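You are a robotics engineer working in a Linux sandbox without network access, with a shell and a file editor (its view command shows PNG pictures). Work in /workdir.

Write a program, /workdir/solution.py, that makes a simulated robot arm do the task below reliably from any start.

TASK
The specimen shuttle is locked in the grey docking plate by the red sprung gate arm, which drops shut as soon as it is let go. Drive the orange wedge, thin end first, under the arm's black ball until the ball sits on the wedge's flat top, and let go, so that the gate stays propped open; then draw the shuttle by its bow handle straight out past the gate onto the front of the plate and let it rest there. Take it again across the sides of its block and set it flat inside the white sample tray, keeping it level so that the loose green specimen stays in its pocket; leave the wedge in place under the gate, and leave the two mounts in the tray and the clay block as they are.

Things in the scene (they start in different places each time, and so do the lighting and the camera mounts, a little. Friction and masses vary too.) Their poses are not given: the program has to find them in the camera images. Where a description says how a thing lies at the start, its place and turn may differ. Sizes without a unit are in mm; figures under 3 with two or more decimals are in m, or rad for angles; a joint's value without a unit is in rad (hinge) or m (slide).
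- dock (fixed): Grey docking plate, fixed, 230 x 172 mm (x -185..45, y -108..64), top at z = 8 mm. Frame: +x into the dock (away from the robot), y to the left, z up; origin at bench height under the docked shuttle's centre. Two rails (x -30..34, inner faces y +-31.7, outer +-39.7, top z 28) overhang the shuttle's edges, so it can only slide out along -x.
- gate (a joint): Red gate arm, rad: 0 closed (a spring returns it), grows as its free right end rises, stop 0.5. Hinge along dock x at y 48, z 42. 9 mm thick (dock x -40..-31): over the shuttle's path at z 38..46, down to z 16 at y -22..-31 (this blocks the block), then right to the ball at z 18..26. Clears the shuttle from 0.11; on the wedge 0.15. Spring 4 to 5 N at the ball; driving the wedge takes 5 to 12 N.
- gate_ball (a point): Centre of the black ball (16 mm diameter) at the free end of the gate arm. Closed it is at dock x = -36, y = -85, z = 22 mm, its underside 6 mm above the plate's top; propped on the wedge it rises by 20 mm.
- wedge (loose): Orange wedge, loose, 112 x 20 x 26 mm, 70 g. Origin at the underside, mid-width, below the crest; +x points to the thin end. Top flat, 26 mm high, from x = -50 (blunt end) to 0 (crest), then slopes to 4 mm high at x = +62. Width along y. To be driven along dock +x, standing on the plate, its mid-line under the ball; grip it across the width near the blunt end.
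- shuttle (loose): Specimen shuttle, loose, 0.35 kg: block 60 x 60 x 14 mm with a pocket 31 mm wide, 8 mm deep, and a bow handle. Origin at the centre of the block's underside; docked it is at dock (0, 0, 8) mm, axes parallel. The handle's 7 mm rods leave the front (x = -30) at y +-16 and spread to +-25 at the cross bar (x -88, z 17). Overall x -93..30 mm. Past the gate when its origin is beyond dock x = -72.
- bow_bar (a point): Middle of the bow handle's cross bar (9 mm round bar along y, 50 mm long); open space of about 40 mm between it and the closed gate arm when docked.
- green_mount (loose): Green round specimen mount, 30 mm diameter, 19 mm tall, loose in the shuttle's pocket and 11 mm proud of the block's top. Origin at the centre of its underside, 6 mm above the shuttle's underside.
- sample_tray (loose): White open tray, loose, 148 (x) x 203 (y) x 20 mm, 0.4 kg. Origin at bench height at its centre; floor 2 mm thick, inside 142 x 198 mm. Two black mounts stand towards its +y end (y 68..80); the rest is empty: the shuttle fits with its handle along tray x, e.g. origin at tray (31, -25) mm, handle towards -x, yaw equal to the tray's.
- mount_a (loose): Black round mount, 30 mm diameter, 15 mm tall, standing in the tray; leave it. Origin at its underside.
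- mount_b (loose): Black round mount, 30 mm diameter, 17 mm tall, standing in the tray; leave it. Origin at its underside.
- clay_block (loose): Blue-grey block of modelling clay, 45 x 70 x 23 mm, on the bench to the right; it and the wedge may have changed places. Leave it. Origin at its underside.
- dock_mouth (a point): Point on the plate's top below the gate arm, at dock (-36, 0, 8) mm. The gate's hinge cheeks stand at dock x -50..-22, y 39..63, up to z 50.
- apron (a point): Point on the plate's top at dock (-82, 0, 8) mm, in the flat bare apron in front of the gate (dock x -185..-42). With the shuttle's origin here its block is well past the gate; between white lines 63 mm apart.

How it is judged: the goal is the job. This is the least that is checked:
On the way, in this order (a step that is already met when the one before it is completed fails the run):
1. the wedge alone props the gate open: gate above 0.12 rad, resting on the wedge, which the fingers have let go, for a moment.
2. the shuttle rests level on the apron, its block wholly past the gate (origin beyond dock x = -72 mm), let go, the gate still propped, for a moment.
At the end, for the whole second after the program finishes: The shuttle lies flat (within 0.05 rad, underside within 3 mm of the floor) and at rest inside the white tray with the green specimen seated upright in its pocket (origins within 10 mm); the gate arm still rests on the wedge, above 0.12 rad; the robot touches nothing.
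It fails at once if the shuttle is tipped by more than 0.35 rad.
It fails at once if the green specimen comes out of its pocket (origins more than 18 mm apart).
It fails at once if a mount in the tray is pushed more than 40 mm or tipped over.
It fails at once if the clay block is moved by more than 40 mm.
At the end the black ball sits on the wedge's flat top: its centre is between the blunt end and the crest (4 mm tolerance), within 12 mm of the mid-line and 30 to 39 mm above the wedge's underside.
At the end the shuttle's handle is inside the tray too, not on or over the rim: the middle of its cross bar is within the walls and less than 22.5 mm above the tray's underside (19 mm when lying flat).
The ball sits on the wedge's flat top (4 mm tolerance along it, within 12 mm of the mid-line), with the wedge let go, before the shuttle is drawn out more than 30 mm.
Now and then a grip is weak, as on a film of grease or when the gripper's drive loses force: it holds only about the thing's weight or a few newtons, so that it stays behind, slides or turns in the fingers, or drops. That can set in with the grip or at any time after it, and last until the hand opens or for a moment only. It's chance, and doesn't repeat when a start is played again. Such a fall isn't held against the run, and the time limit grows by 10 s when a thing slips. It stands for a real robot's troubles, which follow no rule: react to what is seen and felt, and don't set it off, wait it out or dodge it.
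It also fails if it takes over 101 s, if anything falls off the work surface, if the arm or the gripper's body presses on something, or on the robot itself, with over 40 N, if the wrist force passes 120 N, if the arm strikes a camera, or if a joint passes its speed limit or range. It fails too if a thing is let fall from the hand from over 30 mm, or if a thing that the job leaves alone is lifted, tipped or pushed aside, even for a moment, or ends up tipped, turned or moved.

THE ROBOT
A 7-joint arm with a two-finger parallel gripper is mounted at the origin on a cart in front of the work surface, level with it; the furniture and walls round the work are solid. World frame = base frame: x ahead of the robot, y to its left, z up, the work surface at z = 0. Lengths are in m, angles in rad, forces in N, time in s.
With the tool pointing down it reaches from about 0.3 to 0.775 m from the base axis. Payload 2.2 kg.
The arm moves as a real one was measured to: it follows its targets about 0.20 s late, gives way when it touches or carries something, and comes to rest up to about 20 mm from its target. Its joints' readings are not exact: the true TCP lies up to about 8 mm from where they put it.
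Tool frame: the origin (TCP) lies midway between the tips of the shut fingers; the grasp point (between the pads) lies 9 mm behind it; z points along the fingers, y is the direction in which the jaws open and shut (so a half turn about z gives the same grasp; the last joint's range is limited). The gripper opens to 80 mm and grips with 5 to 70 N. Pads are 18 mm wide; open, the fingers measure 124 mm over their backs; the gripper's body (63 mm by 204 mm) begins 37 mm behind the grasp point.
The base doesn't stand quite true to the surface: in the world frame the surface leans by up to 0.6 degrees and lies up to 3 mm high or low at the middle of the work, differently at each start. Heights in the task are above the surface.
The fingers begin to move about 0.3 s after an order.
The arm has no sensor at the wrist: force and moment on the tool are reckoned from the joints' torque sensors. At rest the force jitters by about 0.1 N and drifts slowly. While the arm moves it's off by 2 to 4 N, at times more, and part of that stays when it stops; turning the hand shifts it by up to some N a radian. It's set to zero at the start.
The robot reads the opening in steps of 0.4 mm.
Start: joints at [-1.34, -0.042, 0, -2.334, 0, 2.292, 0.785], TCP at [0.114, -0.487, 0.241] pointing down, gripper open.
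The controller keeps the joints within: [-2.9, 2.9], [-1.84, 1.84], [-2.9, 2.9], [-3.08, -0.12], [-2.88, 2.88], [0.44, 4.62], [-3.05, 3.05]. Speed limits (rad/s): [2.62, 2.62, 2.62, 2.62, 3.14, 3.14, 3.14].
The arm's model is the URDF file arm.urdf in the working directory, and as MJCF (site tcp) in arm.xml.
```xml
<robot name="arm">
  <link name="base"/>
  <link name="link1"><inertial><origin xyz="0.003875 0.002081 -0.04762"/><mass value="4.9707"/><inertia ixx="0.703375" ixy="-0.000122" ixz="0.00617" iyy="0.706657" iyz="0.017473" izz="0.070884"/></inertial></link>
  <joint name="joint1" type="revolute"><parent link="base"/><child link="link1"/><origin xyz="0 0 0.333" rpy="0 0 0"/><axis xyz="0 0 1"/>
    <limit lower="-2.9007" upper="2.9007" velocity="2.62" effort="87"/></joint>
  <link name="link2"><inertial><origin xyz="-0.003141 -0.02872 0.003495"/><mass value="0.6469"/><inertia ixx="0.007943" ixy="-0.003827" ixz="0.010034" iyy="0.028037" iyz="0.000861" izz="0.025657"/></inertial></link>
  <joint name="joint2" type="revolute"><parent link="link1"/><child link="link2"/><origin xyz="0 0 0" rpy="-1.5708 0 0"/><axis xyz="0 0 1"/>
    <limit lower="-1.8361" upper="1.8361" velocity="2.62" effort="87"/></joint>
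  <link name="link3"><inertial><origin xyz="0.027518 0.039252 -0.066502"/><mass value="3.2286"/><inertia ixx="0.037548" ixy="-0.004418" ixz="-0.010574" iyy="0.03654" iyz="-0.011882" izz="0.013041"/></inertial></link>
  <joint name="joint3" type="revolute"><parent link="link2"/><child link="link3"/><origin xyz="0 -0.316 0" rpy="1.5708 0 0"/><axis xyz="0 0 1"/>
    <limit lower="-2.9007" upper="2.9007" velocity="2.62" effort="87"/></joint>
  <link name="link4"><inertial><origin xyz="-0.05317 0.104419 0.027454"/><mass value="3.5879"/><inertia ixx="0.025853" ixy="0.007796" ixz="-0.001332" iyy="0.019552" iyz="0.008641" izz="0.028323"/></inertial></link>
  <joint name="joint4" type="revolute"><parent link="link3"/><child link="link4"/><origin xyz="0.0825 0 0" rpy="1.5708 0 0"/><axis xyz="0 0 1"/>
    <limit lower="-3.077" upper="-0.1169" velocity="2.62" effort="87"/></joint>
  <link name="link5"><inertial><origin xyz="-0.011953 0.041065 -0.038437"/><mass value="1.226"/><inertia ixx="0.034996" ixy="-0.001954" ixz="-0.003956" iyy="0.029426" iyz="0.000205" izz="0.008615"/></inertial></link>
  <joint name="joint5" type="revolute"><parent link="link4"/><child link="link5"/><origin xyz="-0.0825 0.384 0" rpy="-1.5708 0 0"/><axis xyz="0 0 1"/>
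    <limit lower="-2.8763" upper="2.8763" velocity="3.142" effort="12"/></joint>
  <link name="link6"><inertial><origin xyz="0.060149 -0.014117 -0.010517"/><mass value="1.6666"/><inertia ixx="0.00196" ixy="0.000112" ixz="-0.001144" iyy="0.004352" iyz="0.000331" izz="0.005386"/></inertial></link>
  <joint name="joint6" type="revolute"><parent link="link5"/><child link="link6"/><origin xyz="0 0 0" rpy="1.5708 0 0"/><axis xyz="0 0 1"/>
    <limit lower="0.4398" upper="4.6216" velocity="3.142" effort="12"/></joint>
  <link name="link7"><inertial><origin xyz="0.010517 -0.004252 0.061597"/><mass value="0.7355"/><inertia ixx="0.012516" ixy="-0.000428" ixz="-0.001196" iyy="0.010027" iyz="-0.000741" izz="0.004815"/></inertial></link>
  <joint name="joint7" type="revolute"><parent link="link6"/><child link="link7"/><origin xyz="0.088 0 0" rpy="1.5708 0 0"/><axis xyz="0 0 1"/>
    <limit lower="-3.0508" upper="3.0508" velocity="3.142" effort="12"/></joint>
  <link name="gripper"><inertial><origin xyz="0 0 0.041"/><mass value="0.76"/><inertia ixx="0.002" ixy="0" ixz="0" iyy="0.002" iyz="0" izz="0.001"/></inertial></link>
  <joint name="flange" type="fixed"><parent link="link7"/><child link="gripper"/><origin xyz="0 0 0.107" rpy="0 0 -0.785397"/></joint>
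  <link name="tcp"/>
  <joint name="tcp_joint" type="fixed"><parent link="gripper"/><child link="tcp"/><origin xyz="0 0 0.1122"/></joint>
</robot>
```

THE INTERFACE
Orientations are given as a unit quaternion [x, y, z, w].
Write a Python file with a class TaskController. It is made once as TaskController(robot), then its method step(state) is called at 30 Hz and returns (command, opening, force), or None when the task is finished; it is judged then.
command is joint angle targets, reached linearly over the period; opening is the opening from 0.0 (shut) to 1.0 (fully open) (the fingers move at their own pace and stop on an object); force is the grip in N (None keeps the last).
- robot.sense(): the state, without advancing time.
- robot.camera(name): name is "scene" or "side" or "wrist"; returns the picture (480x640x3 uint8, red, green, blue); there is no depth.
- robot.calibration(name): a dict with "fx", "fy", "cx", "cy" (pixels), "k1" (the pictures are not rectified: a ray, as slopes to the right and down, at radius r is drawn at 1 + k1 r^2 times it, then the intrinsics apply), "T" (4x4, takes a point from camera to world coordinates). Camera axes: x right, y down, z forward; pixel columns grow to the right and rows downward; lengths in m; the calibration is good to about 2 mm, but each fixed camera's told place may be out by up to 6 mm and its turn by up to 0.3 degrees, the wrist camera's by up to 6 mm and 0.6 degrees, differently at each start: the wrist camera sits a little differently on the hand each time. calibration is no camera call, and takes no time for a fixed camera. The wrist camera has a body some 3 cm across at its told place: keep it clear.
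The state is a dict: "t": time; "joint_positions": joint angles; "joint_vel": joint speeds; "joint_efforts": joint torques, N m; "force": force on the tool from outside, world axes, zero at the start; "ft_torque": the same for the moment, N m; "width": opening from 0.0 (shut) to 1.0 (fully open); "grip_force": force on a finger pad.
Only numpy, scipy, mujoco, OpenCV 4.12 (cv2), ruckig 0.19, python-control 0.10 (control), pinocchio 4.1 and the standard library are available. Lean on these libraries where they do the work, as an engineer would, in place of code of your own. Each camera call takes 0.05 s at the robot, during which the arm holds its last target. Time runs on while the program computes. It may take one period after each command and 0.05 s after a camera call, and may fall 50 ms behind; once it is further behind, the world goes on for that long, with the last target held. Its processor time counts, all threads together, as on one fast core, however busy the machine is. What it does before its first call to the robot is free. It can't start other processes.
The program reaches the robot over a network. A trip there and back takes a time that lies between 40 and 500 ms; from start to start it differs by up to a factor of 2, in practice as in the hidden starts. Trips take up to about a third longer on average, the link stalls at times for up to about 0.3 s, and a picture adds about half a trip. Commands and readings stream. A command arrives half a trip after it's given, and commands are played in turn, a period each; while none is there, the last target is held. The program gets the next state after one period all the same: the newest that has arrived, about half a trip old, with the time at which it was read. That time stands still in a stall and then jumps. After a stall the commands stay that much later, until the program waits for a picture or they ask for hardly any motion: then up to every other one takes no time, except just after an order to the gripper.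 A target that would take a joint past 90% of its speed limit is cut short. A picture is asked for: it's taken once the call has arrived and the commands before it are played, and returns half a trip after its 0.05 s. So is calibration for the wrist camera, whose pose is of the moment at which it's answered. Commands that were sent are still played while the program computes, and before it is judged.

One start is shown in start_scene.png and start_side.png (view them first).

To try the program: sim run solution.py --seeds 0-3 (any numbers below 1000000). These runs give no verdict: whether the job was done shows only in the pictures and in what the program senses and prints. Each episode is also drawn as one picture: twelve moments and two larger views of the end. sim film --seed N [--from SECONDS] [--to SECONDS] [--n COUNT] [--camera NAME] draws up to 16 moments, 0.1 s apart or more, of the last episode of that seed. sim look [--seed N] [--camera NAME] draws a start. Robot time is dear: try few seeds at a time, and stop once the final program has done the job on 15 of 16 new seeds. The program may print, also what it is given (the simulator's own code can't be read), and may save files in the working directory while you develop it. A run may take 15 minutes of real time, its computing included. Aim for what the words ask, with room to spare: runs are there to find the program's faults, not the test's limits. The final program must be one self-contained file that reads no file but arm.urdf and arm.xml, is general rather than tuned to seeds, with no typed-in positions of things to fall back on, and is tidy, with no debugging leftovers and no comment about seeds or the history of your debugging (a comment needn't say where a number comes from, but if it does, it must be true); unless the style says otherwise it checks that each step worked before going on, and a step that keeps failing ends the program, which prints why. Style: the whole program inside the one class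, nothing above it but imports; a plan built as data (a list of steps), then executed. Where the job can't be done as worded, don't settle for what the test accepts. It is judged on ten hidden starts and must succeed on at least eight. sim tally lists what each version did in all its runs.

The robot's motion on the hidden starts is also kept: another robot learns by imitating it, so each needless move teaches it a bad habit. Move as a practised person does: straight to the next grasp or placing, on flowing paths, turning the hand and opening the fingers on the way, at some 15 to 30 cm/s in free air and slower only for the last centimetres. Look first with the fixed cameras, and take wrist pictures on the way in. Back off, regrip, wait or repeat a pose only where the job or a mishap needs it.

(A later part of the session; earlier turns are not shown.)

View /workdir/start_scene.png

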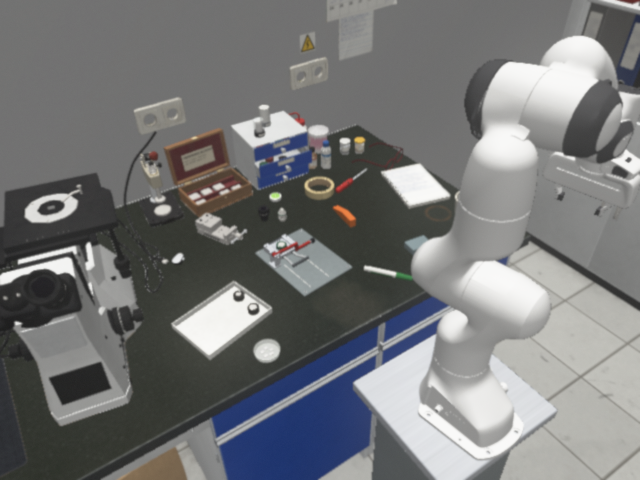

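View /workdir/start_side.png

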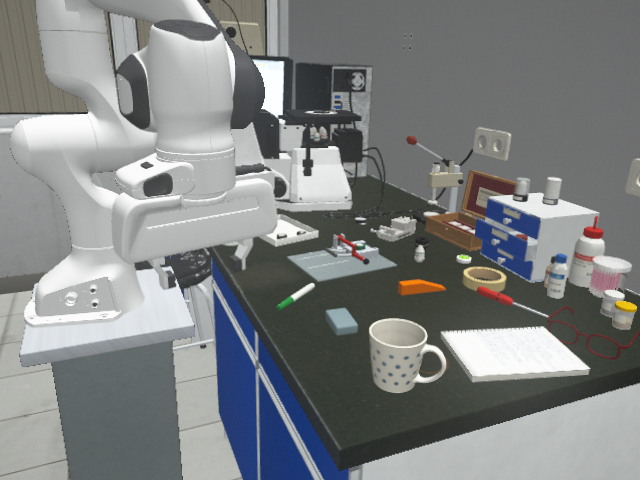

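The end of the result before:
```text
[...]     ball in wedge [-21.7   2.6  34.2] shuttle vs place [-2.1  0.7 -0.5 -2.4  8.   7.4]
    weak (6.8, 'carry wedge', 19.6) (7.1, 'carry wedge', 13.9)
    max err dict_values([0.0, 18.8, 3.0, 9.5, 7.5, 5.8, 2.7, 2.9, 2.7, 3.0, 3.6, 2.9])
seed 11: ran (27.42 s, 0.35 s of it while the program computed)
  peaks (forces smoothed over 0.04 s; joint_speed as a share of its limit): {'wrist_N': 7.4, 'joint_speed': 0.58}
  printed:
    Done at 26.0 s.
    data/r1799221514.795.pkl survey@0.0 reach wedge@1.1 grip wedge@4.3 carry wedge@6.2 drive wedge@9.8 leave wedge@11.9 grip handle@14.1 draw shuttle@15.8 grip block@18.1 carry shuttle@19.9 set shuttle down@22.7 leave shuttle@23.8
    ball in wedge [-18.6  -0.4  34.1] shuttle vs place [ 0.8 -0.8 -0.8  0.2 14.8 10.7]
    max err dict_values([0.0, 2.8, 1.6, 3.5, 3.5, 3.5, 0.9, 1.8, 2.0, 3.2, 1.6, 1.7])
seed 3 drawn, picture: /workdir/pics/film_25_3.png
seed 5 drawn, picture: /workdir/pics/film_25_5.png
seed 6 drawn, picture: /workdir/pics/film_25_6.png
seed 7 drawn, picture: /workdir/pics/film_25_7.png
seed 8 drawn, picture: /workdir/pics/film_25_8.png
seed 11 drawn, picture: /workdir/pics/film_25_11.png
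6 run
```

```bash
cd /workdir; python show.py data/r1799221474.804.pkl | tail -4; cp d.png d5.png;  python show.py data/r1799221496.798.pkl | tail -22;cp d.png d3.png; cp m.png m3.png; python show.py data/r1799221502.147.pkl |tail -24; python - <<'E'
import pickle,numpy as np
np.set_printoptions(precision=3,suppress=True,linewidth=170)
log=pickle.load(open('data/r1799221474.804.pkl','rb'))[0]
for l in [l for l in log if l['name']=='drive wedge'][::2]: print(round(l['clock'],2),l['ref'],l['qr'],l['err'])
E
```

View /workdir/d3.png

View /workdir/m3.png

View /workdir/d.png

View /workdir/m.png

```text
7.7 carry wedge 1 orange [480.9461 -35.3593  18.4559 -39.1832 -59.02     3.2681] 1.0
7.7 carry wedge 1 orange [481.7786 -35.3786  18.049  -40.1039 -62.2195  -0.8557] 1.0
7.7 carry wedge 5 light [612.7422  43.5552   2.9289 -45.7298 -12.1659  -3.7488] 0.89
7.7 carry wedge 5 light [612.7428  43.559    2.9213 -45.6939 -12.1533  -3.8262] 0.89
18.5 leave wedge 5 light [629.5011  13.6746   0.666   24.082  -13.6625  -4.2377] 0.82
18.5 leave wedge 5 light [629.4815  13.6955   0.6028  24.2675 -13.0525  -3.9614] 0.82
18.5 leave wedge 1 orange [614.4178 -74.3885   8.6515  10.7856 -13.6523  -4.2341] 0.8
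18.5 leave wedge 2 light [629.5821  13.7551   9.0366  23.7741 -12.4587  -4.1276] 0.92
22.7 draw shuttle 2 green [538.9684  12.1031   9.3546  24.0649 -13.4459  -1.5649] 1.0
27.4 carry shuttle 3 light [518.6518 350.0971  32.6199 558.6599  -1.4457  -0.99  ] 0.82
27.4 carry shuttle 3 light [519.1376 350.4307  32.0289 557.548  -32.4758  -0.372 ] 0.83
27.4 carry shuttle 3 light [519.3694 350.5401  31.9682 557.8968 -42.7588  -1.0983] 0.83
27.4 carry shuttle 1 solid [  492.4071   332.7558     0.8622 -1013.8034     0.209     10.2221] 0.46
31.0 leave shuttle 1 solid [  485.4232   328.4761     1.0139 -1006.0205     0.016     17.0481] 0.67
31.0 leave shuttle 3 light [501.0869 336.9176   3.8256 482.5912   2.0863  -0.6869] 0.25
31.0 leave shuttle 3 light [499.7712 338.6473   5.3951 487.7054  37.4454 106.332 ] 0.34
31.0 leave shuttle 3 light [499.7398 338.7706   5.511  486.7826  36.8255 112.2704] 0.35
31.8 recover 3 light [501.2855 337.0951   3.7955 482.2045   2.1182  -0.6525] 0.26
31.8 recover 3 light [500.1191 338.6249   5.4218 491.2161  34.9993  94.607 ] 0.35
31.8 recover 3 light [500.0436 338.8518   5.5319 486.3494  34.7324 105.2817] 0.35
32.6 recover 3 light [501.189  337.3836   3.7976 489.4438   2.8355  -0.5062] 0.25
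32.6 recover 3 light [499.8837 339.1047   5.0692 492.9367  36.4823 103.0691] 0.36
32.6 recover 3 light [499.8391 339.2707   5.2271 490.1559  36.0056 111.4749] 0.36
33.3 recover 3 light [501.0088 336.8732   3.8365 486.2956   2.6113  -0.5415] 0.25
33.3 recover 3 light [499.7782 338.4771   5.2217 490.7813  37.0753  97.6735] 0.36
33.3 recover 3 light [499.7521 338.6462   5.3934 488.2209  36.2874 105.8667] 0.35
9.2 carry wedge 1 orange [ 503.9913  -59.1721   34.0537 -116.7371  -24.0503   -5.5128] 0.24
9.2 carry wedge 1 orange [ 501.1125  -59.7818   29.4211 -131.9715  -13.175    -4.4199] 0.33
9.2 carry wedge 1 orange [ 489.6771  -56.1303   14.4407 -122.9554  371.1495   -8.7719] 0.66
9.2 carry wedge 5 light [637.9703  48.5213   4.4838 -42.9999  -3.5906  -1.1845] 0.99
9.2 carry wedge 5 light [637.9755  48.5221   4.5134 -42.8045  -3.5321  -1.0671] 0.99
12.3 recover 1 orange [501.2955 -40.2445  13.1985 -83.2673  -2.1245   4.1787] 0.94
12.3 recover 1 orange [501.3759 -40.0162  12.8509 -90.393  -31.5268  17.2894] 0.95
12.3 recover 1 orange [501.3831 -40.0501  13.1066 -89.6765 -26.5578  18.9183] 0.94
16.1 carry wedge 1 orange [505.7595 -32.3712  21.6382 -42.9997   0.6456  -0.3301] 0.92
16.1 carry wedge 5 light [638.6903  44.5107   6.0101 -54.7819 -13.8253  -3.2371] 0.91
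16.1 carry wedge 5 light [638.6479  44.4897   6.069  -55.0118 -14.4866  -3.4102] 0.91
20.4 leave wedge 5 light [638.0802  41.7929   4.3274 -55.7714  -9.6426  -6.0039] 0.82
20.4 leave wedge 5 light [638.0772  41.8033   4.3049 -55.6907  -9.4826  -5.9266] 0.81
20.4 leave wedge 1 orange [615.6032 -44.7561  12.5254 -76.7553 -10.1571  -6.2808] 0.81
20.4 leave wedge 2 light [638.292   42.0282  12.8847 -57.1953  -8.5427  -5.8778] 0.93
24.4 draw shuttle 2 green [548.4731  47.3987  13.2029 -51.9438  -8.7076  -2.3267] 0.99
28.5 carry shuttle 3 light [563.7201 297.14    36.1158 610.2425  -2.0968   3.0632] 0.81
28.5 carry shuttle 3 light [564.3114 297.5855  35.4657 609.4114 -39.3448   3.3837] 0.82
28.5 carry shuttle 3 light [564.3618 297.6064  35.4696 609.1387 -41.245    2.8831] 0.82
28.5 carry shuttle 1 solid [528.2749 296.5252   1.8196 612.7511  -4.526    1.1349] 1.0
31.8 leave shuttle 1 solid [528.7386 299.1103   5.5632 615.0924  -3.7176 -13.739 ] 1.0
31.8 leave shuttle 3 light [571.1655 293.071    8.5695 606.221   -2.8358   0.1186] 0.95
31.8 leave shuttle 3 light [571.2525 293.0682   8.9362 606.1095  -9.6282  -2.3117] 0.94
31.8 leave shuttle 3 light [571.2819 293.0795   8.9686 606.4909  -9.7551  -2.4073] 0.95
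7.74 [ 0.443 -0.033  0.034 -0.052 -0.201  0.001 -0.   ] [ 0.085  0.362 -0.    -2.606  0.816  3.178  0.104] [-0.     0.002  0.   ]
7.87 [ 0.443 -0.033  0.034 -0.052 -0.2    0.001 -0.   ] [ 0.082  0.362 -0.    -2.607  0.802  3.178  0.115] [-0.     0.002  0.   ]
7.94 [ 0.444 -0.033  0.033 -0.052 -0.196 -0.    -0.   ] [ 0.073  0.362 -0.    -2.611  0.748  3.178  0.161] [-0.     0.002  0.   ]
8.01 [ 0.445 -0.033  0.032 -0.051 -0.189 -0.002 -0.   ] [ 0.051  0.362 -0.    -2.62   0.625  3.177  0.261] [-0.     0.002  0.   ]
8.08 [ 0.446 -0.034  0.031 -0.051 -0.18  -0.004 -0.   ] [ 0.008  0.362 -0.    -2.633  0.404  3.178  0.439] [-0.     0.002  0.   ]
8.14 [ 0.447 -0.035  0.029 -0.05  -0.17  -0.006 -0.   ] [-0.06   0.361 -0.    -2.649  0.081  3.179  0.695] [-0.001  0.002  0.   ]
8.21 [ 0.449 -0.035  0.027 -0.049 -0.162 -0.007 -0.   ] [  3.064  -0.879  -0.     -4.588  15.704   2.736 -11.806] [-0.001  0.     0.   ]
8.28 [ 0.452 -0.036  0.027 -0.049 -0.157 -0.008 -0.   ] [  3.063  -0.887  -0.     -4.603  15.699   2.724 -11.802] [-0. -0.  0.]
8.34 [ 0.456 -0.036  0.026 -0.049 -0.155 -0.009 -0.   ] [  3.063  -0.893  -0.     -4.617  15.698   2.714 -11.801] [0.001 0.    0.001]
8.41 [ 0.461 -0.036  0.026 -0.049 -0.155 -0.009  0.   ] [  3.063  -0.899   0.     -4.632  15.698   2.705 -11.801] [0.004 0.001 0.002]
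8.48 [ 0.466 -0.037  0.026 -0.049 -0.155 -0.009  0.   ] [  3.064  -0.905   0.     -4.646  15.698   2.697 -11.801] [0.008 0.001 0.002]
8.54 [ 0.47  -0.037  0.026 -0.049 -0.155 -0.009  0.   ] [  3.064  -0.911   0.     -4.66   15.698   2.689 -11.801] [-0.272  0.048 -0.004]
8.61 [ 0.473 -0.037  0.027 -0.049 -0.155 -0.009  0.   ] [  3.064  -0.915   0.     -4.67   15.698   2.683 -11.8  ] [-1.097  0.181 -0.113]
8.68 [ 0.475 -0.037  0.027 -0.049 -0.155 -0.009  0.   ] [  3.064  -0.918   0.     -4.676  15.698   2.68  -11.8  ] [-1.192  0.253 -0.23 ]
8.74 [ 0.475 -0.037  0.027 -0.049 -0.155 -0.009  0.   ] [  3.064  -0.918   0.     -4.678  15.698   2.679 -11.8  ] [-1.292  0.277 -0.362]
```

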